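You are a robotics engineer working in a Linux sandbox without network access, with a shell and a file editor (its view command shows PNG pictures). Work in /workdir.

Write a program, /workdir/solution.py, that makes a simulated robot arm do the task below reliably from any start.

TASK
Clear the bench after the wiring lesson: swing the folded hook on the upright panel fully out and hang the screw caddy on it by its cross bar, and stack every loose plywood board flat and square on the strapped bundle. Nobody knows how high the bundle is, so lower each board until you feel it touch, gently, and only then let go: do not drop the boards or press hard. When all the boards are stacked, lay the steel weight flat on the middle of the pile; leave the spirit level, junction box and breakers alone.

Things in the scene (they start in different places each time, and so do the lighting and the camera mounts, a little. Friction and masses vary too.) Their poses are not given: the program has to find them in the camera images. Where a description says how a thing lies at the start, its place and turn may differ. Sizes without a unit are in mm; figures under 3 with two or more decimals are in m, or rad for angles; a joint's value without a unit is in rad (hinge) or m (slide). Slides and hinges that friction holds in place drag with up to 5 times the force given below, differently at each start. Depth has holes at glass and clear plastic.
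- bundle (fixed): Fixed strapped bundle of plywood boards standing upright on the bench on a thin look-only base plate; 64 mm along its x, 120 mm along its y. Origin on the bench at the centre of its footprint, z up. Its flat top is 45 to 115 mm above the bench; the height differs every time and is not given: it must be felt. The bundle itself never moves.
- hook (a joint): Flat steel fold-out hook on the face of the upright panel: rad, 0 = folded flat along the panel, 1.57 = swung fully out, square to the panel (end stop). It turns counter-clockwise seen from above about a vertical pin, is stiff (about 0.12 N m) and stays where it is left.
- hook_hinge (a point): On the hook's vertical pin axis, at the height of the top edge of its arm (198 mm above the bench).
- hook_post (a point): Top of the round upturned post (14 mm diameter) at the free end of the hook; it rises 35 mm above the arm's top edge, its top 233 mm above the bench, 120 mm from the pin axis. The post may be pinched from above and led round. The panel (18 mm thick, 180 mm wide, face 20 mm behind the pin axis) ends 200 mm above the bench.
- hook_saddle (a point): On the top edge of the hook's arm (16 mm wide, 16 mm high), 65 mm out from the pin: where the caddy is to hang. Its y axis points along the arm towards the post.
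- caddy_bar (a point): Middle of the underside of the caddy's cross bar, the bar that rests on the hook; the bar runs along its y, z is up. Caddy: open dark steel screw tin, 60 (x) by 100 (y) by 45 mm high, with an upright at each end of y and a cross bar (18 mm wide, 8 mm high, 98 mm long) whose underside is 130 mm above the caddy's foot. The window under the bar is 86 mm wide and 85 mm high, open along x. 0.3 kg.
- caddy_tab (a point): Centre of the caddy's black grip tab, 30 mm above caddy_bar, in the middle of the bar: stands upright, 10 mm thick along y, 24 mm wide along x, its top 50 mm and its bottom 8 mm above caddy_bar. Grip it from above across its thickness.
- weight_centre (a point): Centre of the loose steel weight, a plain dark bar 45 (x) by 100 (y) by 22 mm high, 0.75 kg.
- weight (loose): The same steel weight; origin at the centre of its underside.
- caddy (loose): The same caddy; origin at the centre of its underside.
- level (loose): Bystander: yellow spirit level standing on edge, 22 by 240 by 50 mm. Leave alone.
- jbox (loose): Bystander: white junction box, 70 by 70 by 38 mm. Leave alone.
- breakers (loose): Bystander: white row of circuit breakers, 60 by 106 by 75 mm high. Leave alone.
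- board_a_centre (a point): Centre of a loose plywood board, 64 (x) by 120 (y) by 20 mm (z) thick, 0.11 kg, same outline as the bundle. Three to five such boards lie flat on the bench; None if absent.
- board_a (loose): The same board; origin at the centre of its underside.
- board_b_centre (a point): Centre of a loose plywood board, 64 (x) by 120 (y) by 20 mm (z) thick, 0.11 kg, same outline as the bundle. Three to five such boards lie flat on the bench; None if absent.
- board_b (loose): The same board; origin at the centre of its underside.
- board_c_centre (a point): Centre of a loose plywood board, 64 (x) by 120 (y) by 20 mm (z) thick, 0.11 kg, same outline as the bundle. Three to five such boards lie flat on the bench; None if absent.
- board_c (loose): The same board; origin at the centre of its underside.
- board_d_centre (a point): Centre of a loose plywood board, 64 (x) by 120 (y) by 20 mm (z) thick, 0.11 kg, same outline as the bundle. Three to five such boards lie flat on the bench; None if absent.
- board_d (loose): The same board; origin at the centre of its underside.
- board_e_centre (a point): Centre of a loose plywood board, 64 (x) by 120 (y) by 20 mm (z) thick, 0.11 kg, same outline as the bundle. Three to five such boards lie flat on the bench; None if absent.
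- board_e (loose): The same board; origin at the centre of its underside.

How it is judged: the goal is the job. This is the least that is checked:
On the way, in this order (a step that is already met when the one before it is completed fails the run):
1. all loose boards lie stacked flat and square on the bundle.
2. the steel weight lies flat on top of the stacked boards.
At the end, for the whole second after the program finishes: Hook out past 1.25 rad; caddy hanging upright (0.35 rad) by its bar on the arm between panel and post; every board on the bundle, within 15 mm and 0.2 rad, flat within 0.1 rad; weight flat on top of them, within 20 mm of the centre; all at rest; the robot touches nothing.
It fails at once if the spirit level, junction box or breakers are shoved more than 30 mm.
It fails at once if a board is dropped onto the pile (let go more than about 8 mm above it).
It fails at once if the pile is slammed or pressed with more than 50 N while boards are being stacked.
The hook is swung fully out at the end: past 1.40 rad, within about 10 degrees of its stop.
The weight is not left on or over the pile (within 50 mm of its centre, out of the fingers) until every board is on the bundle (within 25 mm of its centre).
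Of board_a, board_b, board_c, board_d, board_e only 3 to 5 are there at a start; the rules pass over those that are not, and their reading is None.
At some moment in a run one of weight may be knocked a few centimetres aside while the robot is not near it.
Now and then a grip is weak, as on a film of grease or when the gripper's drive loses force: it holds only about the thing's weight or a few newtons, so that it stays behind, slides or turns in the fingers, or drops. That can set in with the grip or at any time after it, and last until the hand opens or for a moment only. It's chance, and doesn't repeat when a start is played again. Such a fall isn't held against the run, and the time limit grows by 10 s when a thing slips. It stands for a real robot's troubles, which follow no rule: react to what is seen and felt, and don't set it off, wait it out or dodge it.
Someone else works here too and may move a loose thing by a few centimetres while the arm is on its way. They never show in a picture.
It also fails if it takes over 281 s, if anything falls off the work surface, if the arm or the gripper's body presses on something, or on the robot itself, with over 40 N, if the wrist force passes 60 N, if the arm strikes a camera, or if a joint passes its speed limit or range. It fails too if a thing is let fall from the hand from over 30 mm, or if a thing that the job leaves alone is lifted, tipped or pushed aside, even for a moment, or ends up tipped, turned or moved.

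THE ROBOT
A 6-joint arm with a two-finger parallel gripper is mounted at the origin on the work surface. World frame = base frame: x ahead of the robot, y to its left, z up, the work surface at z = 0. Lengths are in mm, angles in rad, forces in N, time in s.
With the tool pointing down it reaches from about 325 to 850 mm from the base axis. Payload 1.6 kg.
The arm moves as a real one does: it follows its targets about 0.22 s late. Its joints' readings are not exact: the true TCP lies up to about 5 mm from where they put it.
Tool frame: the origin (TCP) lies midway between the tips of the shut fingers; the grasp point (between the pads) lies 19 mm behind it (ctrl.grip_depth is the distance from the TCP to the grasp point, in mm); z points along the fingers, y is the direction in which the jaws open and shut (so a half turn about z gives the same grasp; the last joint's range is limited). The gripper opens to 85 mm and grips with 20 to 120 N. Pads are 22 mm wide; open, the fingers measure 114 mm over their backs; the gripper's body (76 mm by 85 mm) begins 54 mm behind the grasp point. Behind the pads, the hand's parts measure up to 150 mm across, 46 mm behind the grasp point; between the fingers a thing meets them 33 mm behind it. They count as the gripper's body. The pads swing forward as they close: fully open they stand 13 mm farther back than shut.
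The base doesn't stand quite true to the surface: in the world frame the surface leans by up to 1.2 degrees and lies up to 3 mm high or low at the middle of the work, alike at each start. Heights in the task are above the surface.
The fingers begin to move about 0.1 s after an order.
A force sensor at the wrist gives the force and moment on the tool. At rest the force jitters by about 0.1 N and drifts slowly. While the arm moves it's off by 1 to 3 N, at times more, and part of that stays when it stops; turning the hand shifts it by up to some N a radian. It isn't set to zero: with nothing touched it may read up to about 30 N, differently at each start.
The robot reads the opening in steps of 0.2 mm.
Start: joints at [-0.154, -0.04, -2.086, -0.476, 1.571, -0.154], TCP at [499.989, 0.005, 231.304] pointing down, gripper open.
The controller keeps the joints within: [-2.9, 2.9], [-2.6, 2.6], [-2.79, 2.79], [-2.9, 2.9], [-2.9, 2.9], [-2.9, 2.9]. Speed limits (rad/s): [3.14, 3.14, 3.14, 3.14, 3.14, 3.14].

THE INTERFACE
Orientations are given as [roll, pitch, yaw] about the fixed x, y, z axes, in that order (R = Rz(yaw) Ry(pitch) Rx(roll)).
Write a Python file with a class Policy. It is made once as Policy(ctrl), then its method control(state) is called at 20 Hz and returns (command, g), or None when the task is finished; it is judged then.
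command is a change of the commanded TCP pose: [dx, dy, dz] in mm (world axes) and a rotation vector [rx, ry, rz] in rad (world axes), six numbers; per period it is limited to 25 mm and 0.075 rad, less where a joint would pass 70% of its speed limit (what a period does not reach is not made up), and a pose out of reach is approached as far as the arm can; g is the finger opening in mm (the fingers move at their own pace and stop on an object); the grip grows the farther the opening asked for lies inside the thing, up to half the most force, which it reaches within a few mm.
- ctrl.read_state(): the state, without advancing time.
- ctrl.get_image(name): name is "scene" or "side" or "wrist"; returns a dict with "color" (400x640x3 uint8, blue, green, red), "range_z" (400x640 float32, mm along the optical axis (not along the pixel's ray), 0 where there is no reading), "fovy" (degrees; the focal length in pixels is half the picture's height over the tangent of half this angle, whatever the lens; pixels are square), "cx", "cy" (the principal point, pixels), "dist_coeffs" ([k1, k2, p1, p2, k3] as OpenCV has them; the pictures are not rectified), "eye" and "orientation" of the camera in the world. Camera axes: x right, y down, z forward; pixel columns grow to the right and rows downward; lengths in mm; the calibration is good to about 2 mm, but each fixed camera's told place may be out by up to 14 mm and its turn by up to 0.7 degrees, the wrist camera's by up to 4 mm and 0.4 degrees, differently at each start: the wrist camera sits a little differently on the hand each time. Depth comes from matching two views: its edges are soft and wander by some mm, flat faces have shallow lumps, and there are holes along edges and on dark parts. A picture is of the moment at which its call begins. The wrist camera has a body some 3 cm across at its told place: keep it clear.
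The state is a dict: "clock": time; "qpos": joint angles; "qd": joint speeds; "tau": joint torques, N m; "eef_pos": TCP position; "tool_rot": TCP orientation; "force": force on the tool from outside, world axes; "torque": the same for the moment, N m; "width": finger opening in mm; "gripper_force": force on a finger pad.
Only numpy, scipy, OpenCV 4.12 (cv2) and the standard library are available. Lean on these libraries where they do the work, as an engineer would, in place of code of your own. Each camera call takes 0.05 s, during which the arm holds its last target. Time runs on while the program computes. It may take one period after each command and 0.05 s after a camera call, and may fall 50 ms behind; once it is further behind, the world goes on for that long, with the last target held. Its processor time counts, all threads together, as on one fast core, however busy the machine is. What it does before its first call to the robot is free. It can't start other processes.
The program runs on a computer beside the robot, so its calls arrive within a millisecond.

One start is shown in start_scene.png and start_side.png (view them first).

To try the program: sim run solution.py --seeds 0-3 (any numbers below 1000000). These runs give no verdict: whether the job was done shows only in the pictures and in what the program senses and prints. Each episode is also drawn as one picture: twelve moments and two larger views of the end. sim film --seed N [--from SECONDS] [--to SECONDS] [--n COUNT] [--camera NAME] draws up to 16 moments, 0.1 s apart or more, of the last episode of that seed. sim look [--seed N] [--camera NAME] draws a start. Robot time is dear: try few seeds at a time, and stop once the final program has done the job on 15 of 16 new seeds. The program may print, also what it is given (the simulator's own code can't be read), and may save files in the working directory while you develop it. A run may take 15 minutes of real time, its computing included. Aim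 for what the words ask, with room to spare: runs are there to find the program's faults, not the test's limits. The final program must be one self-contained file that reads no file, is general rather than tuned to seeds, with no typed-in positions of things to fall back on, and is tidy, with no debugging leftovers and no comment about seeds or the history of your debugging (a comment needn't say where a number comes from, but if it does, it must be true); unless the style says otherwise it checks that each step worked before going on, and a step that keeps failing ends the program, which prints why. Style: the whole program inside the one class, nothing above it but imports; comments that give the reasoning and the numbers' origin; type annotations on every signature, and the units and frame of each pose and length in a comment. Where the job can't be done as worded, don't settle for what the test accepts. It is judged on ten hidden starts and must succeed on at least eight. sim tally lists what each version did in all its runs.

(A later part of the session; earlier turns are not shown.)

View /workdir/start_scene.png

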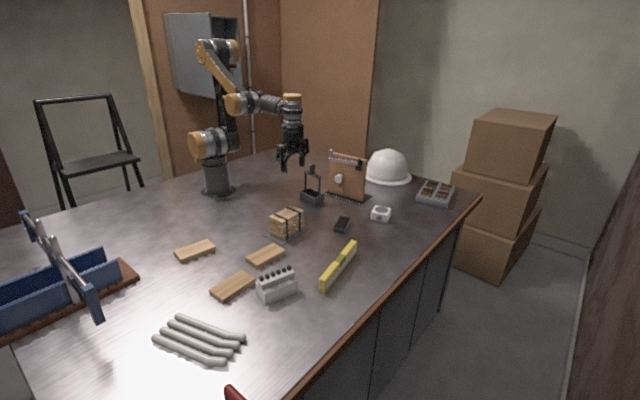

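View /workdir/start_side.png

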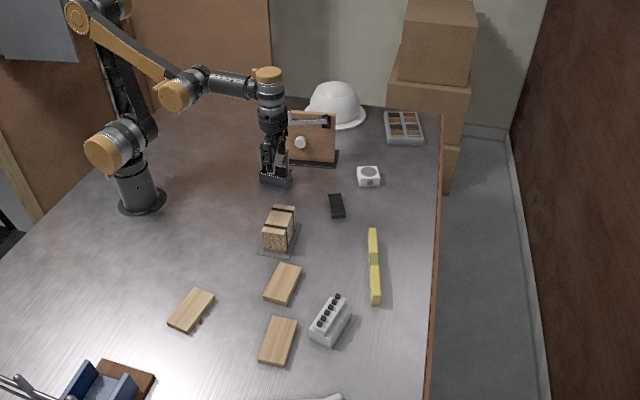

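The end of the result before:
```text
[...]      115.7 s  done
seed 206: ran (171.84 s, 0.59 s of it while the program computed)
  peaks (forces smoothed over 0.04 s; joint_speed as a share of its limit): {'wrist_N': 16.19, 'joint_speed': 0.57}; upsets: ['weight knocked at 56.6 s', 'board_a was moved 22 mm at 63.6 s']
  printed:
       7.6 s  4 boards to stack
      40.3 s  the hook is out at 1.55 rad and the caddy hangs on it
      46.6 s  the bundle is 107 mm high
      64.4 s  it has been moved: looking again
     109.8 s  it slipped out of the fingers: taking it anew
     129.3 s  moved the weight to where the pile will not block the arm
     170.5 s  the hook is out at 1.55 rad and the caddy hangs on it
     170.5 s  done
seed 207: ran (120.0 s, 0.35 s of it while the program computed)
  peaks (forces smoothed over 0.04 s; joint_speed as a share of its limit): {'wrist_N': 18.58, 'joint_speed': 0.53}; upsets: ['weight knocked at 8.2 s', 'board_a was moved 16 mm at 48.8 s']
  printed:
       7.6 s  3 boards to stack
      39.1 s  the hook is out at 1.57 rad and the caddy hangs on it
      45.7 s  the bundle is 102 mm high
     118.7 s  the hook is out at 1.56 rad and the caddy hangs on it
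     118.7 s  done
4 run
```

```bash
cd /workdir; sim run solution.py --seeds 208-211 > g3.txt; sim run solution.py --seeds 212-215 > g4.txt; cat g3.txt g4.txt | grep -v "lies on the pile\|drawn\|hook is out"; python3 -c "
import cv2,numpy as np,re
fs=[f for g in '1234' for f in re.findall(r'picture: (\S+)',open(f'g{g}.txt').read())]
for k in (0,1):
  t=[]
  for f in fs[8*k:8*k+8]:
    a=cv2.imread(f)[675:]; a=np.hstack([a[:,120:480],a[60:420,780:1080].copy() if 0 else a[:,720:1120]]); cv2.putText(a,f[-7:-4],(5,40),0,1,(0,255,0),2);t.append(a)
  cv2.imwrite(f'e{k}.png',np.vstack([np.hstack(t[i:i+2]) for i in range(0,8,2)]))
"
```

View /workdir/e0.png

View /workdir/e1.png

```text
seed 208: ran (122.12 s, 0.33 s of it while the program computed)
  peaks (forces smoothed over 0.04 s; joint_speed as a share of its limit): {'wrist_N': 15.87, 'joint_speed': 0.51}; upsets: ['weight knocked at 43.7 s']
  printed:
       7.6 s  3 boards to stack
      49.0 s  the bundle is 110 mm high
     120.8 s  done
seed 209: ran (119.68 s, 0.38 s of it while the program computed)
  peaks (forces smoothed over 0.04 s; joint_speed as a share of its limit): {'wrist_N': 15.97, 'joint_speed': 0.45}
  printed:
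       7.6 s  3 boards to stack
      47.1 s  the bundle is 55 mm high
     118.3 s  done
seed 210: ran (171.14 s, 0.69 s of it while the program computed)
  peaks (forces smoothed over 0.04 s; joint_speed as a share of its limit): {'wrist_N': 16.52, 'joint_speed': 0.51}; upsets: ['weight knocked at 20.5 s']
  printed:
       7.6 s  4 boards to stack
      47.5 s  the bundle is 119 mm high
      69.0 s  it slipped out of the fingers: taking it anew
     129.5 s  moved the weight to where the pile will not block the arm
     169.8 s  done
seed 211: ran (139.43 s, 0.38 s of it while the program computed)
  peaks (forces smoothed over 0.04 s; joint_speed as a share of its limit): {'wrist_N': 15.22, 'joint_speed': 0.49}; upsets: ['weight knocked at 20.3 s', 'board_a was moved 22 mm at 63.9 s']
  printed:
       7.6 s  4 boards to stack
      45.0 s  the bundle is 68 mm high
     138.1 s  done
4 run
seed 212: ran (148.76 s, 0.41 s of it while the program computed)
  peaks (forces smoothed over 0.04 s; joint_speed as a share of its limit): {'wrist_N': 18.26, 'joint_speed': 0.52}
  printed:
       7.6 s  5 boards to stack
      45.2 s  the bundle is 57 mm high
     147.4 s  done
seed 213: ran (155.42 s, 0.42 s of it while the program computed)
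  peaks (forces smoothed over 0.04 s; joint_speed as a share of its limit): {'wrist_N': 18.4, 'joint_speed': 0.45}
  printed:
       7.6 s  5 boards to stack
      45.4 s  the bundle is 73 mm high
      81.5 s  it slipped out of the fingers: taking it anew
     154.1 s  done
seed 214: ran (135.93 s, 0.38 s of it while the program computed)
  peaks (forces smoothed over 0.04 s; joint_speed as a share of its limit): {'wrist_N': 17.84, 'joint_speed': 0.5}; upsets: ['weight knocked at 22.0 s', 'board_a was moved 24 mm at 53.3 s']
  printed:
       7.5 s  3 boards to stack
      29.2 s  it has slid in the fingers: taking it anew
      56.6 s  the bundle is 77 mm high
     134.6 s  done
seed 215: ran (160.65 s, 0.4 s of it while the program computed)
  peaks (forces smoothed over 0.04 s; joint_speed as a share of its limit): {'wrist_N': 16.24, 'joint_speed': 0.44}; upsets: ['weight knocked at 41.3 s', 'board_a was moved 25 mm at 48.0 s']
  printed:
       7.6 s  5 boards to stack
      44.8 s  the bundle is 82 mm high
      82.1 s  it has slid in the fingers: taking it anew
     159.3 s  done
4 run
```

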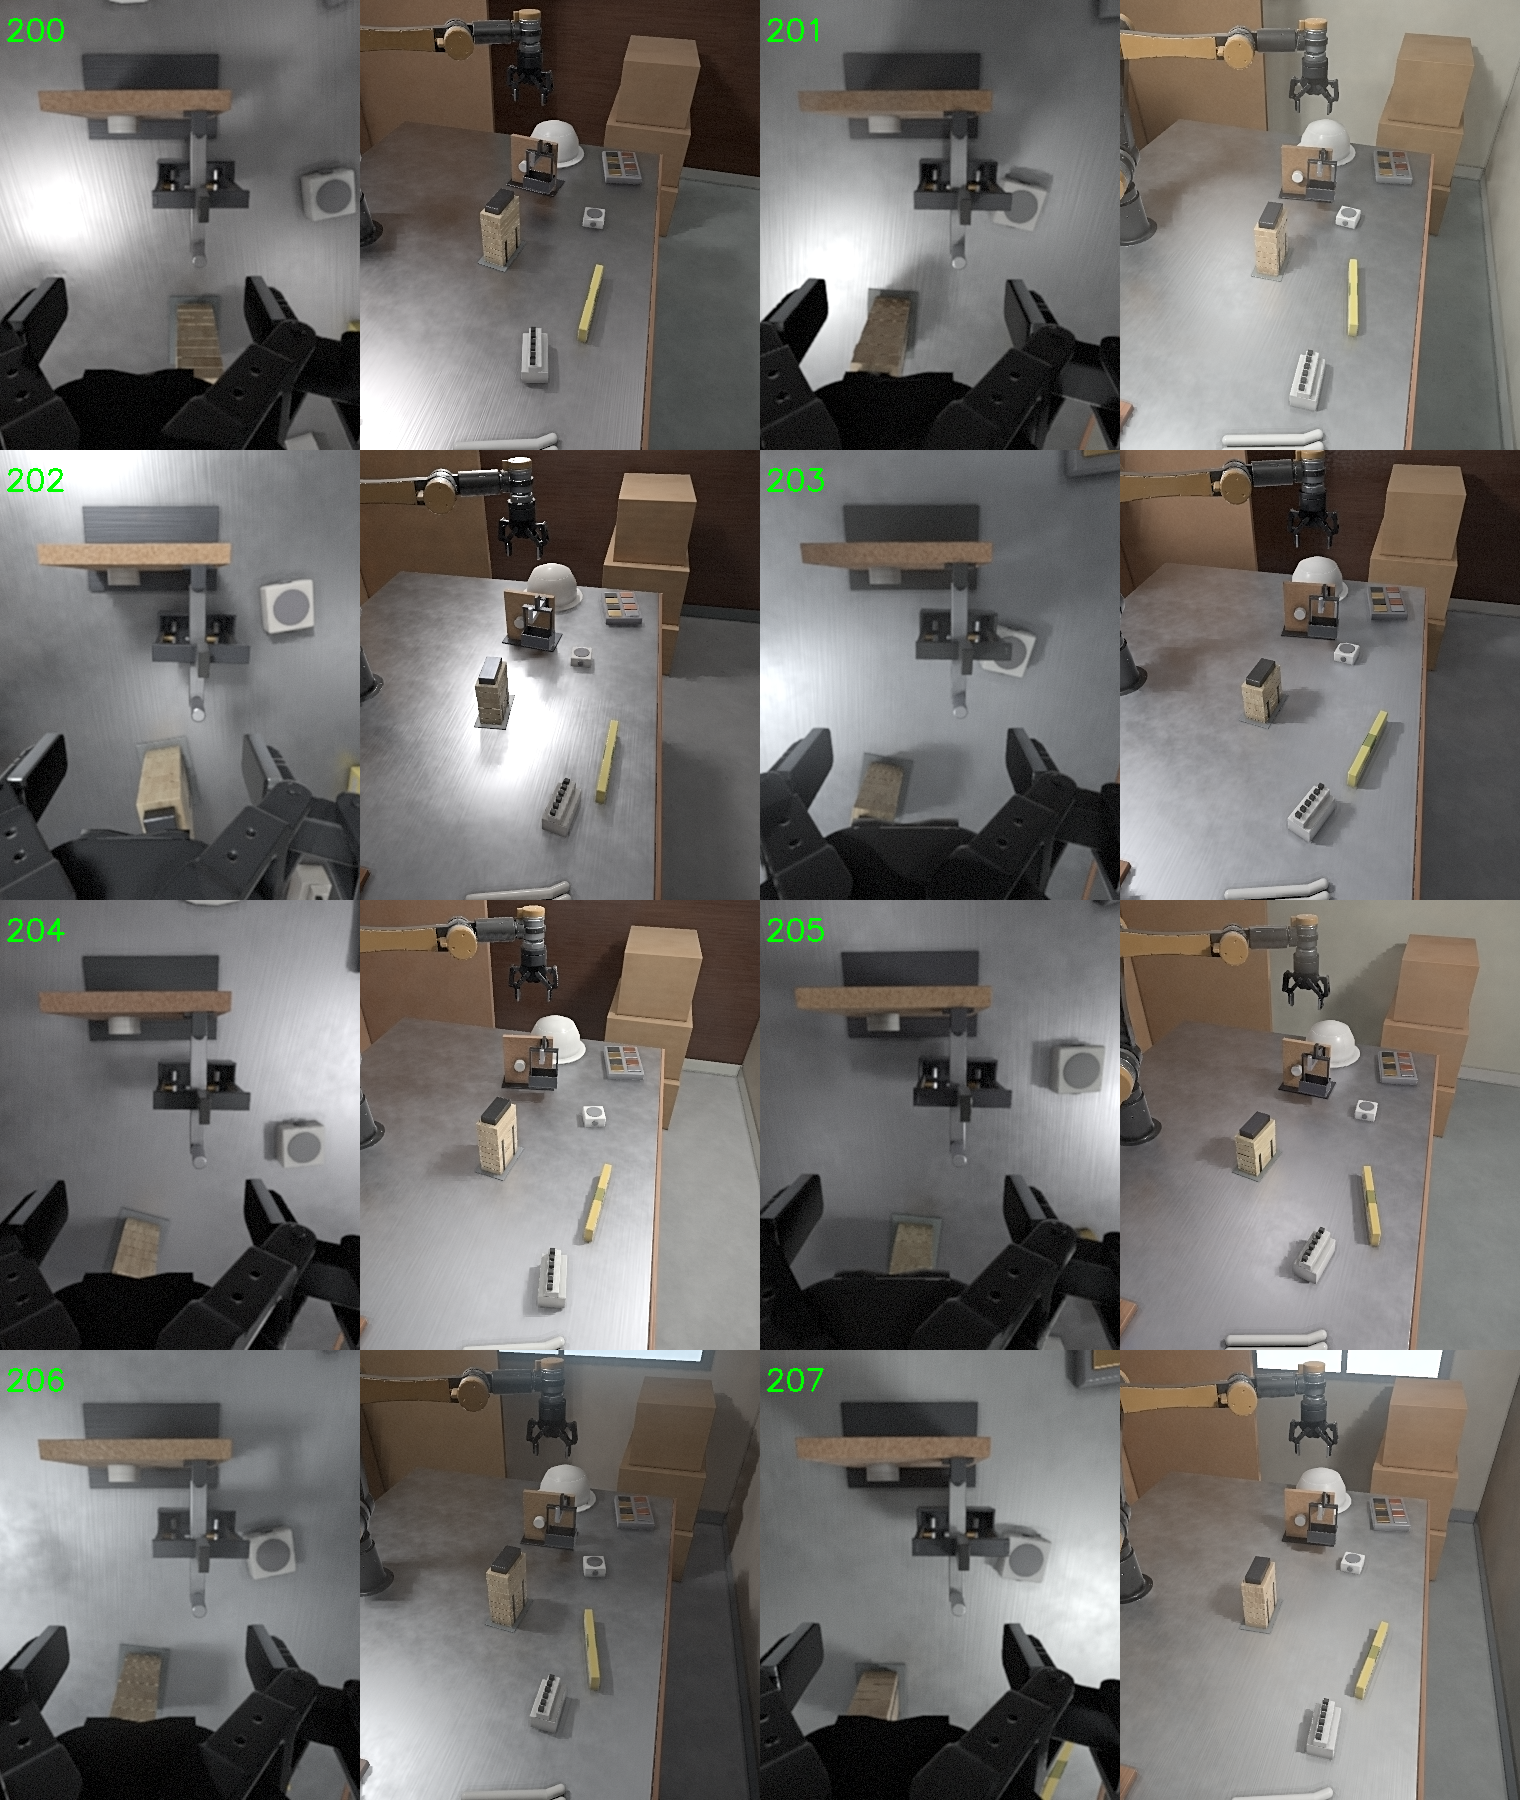

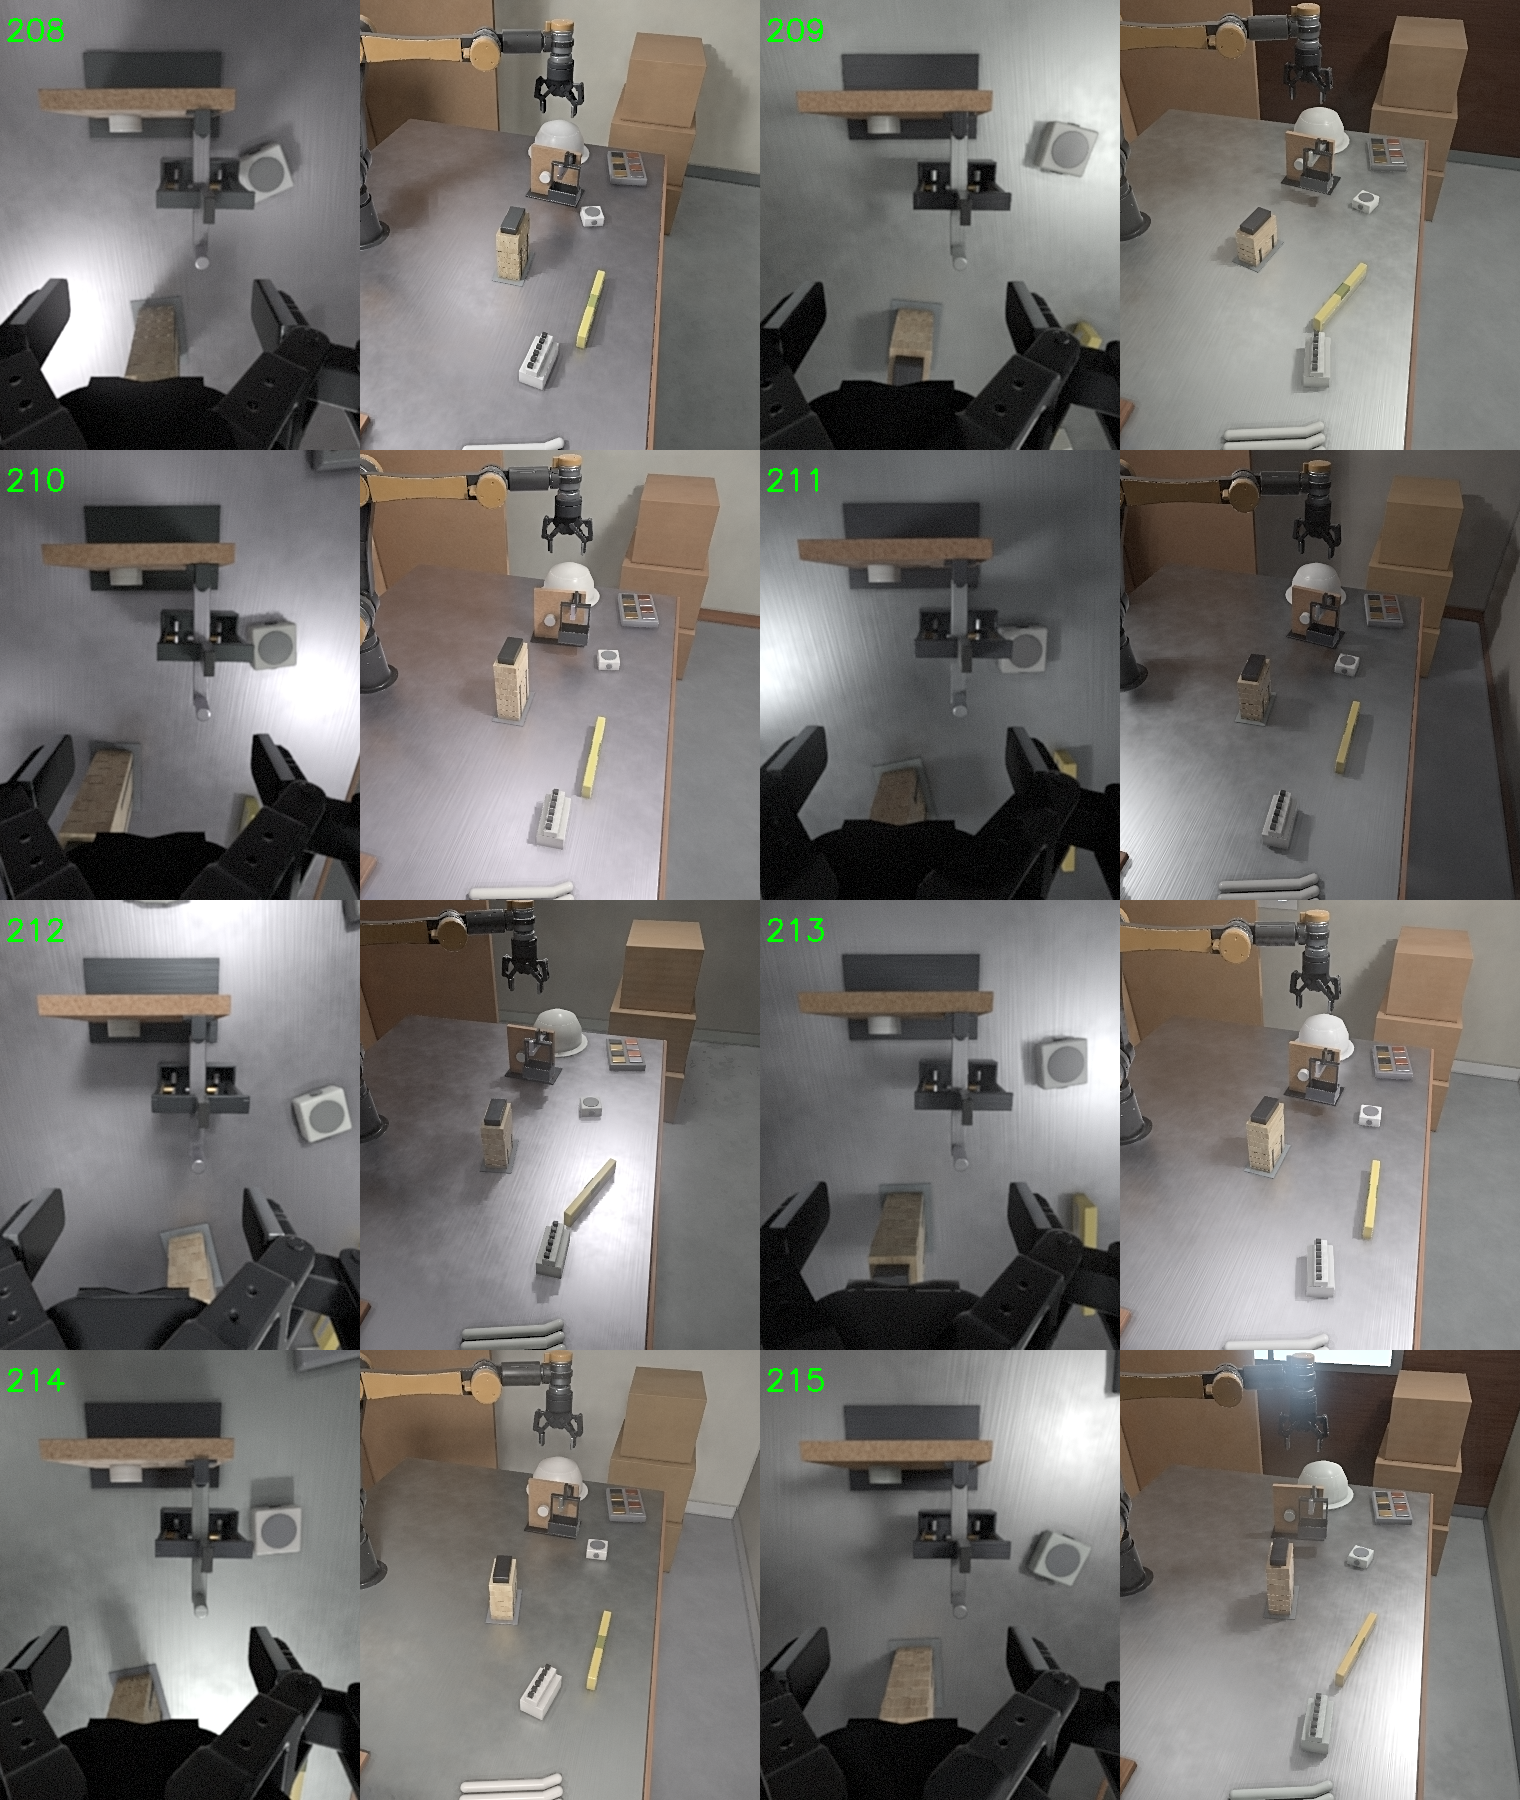

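```bash
cd /workdir; python3 -c "
import cv2,numpy as np,re
fs=[f for g in '1234' for f in re.findall(r'picture: (\S+)',open(f'g{g}.txt').read())];t=[]
for f in fs:
  a=cv2.imread(f,0);s=a[0:225,0:300][80:200,80:220];e=a[450:675,900:1200][80:200,80:220]
  t.append(cv2.resize(np.dstack([s,s,e]),None,fx=3,fy=3,interpolation=cv2.INTER_CUBIC))
cv2.imwrite('m.png',np.vstack([np.hstack(t[i:i+4]) for i in range(0,16,4)]))"; sim tally | tail -20; md5sum solution.py; grep -ciE "seed|DEV|debug" solution.py; cat g?.txt | grep -c "weight knocked"; cat g?.txt | grep -c "was moved"; cat g?.txt | grep -c "anew"
python3 -c "
import ast;t=ast.parse(open('solution.py').read());print([type(n).__name__ for n in t.body]);print([f.name for f in ast.walk(t) if isinstance(f,ast.FunctionDef) and (f.returns is None or any(a.annotation is None and a.arg not in('self','cls') for a in f.args.args))])"; rm -rf d
```

View /workdir/m.png

```text
version 1, ex1.py: 2 runs, on seeds 1-2; peak wrist force 2 N, highest fall 0 mm, largest shift of a thing to be left alone 0 mm
version 2, dev.py: 2 runs, on seeds 1-2; peak wrist force 28 N, highest fall 0 mm, largest shift of a thing to be left alone 0 mm
version 3, dev.py: 4 runs, on seeds 3-6; peak wrist force 39 N, highest fall 0 mm, largest shift of a thing to be left alone 0 mm
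version 4, dev.py: 3 runs, on seeds 4-6; peak wrist force 49 N, highest fall 0 mm, largest shift of a thing to be left alone 0 mm
version 5, dev.py: 2 runs, on seeds 7-8; peak wrist force 19 N, highest fall 92 mm, largest shift of a thing to be left alone 0 mm
version 6, dev.py: 2 runs, on seeds 5,8; peak wrist force 17 N, highest fall 0 mm, largest shift of a thing to be left alone 0 mm
version 7, dev.py: 2 runs, on seeds 9-10; peak wrist force 17 N, highest fall 40 mm, largest shift of a thing to be left alone 4 mm
version 8, dev.py: 3 runs, on seeds 11-13; peak wrist force 17 N, highest fall 34 mm, largest shift of a thing to be left alone 0 mm
version 9, solution.py: 8 runs, on seeds 100-107; peak wrist force 23 N, highest fall 9 mm, largest shift of a thing to be left alone 2 mm
version 10, dev.py: 2 runs, on seeds 104,106; peak wrist force 19 N, highest fall 0 mm, largest shift of a thing to be left alone 0 mm
version 11, dev.py: 1 runs, on seeds 104; peak wrist force 18 N, highest fall 0 mm, largest shift of a thing to be left alone 0 mm
version 12, solution.py as it stands: 16 runs, on seeds 200-215; peak wrist force 19 N, highest fall 1 mm, largest shift of a thing to be left alone 8 mm
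be1718cecaaf62044b4bcaca080dda3c  solution.py
0
12
7
6
['ImportFrom', 'ImportFrom', 'ImportFrom', 'Import', 'Import', 'ImportFrom', 'ImportFrom', 'ClassDef']
[]
```

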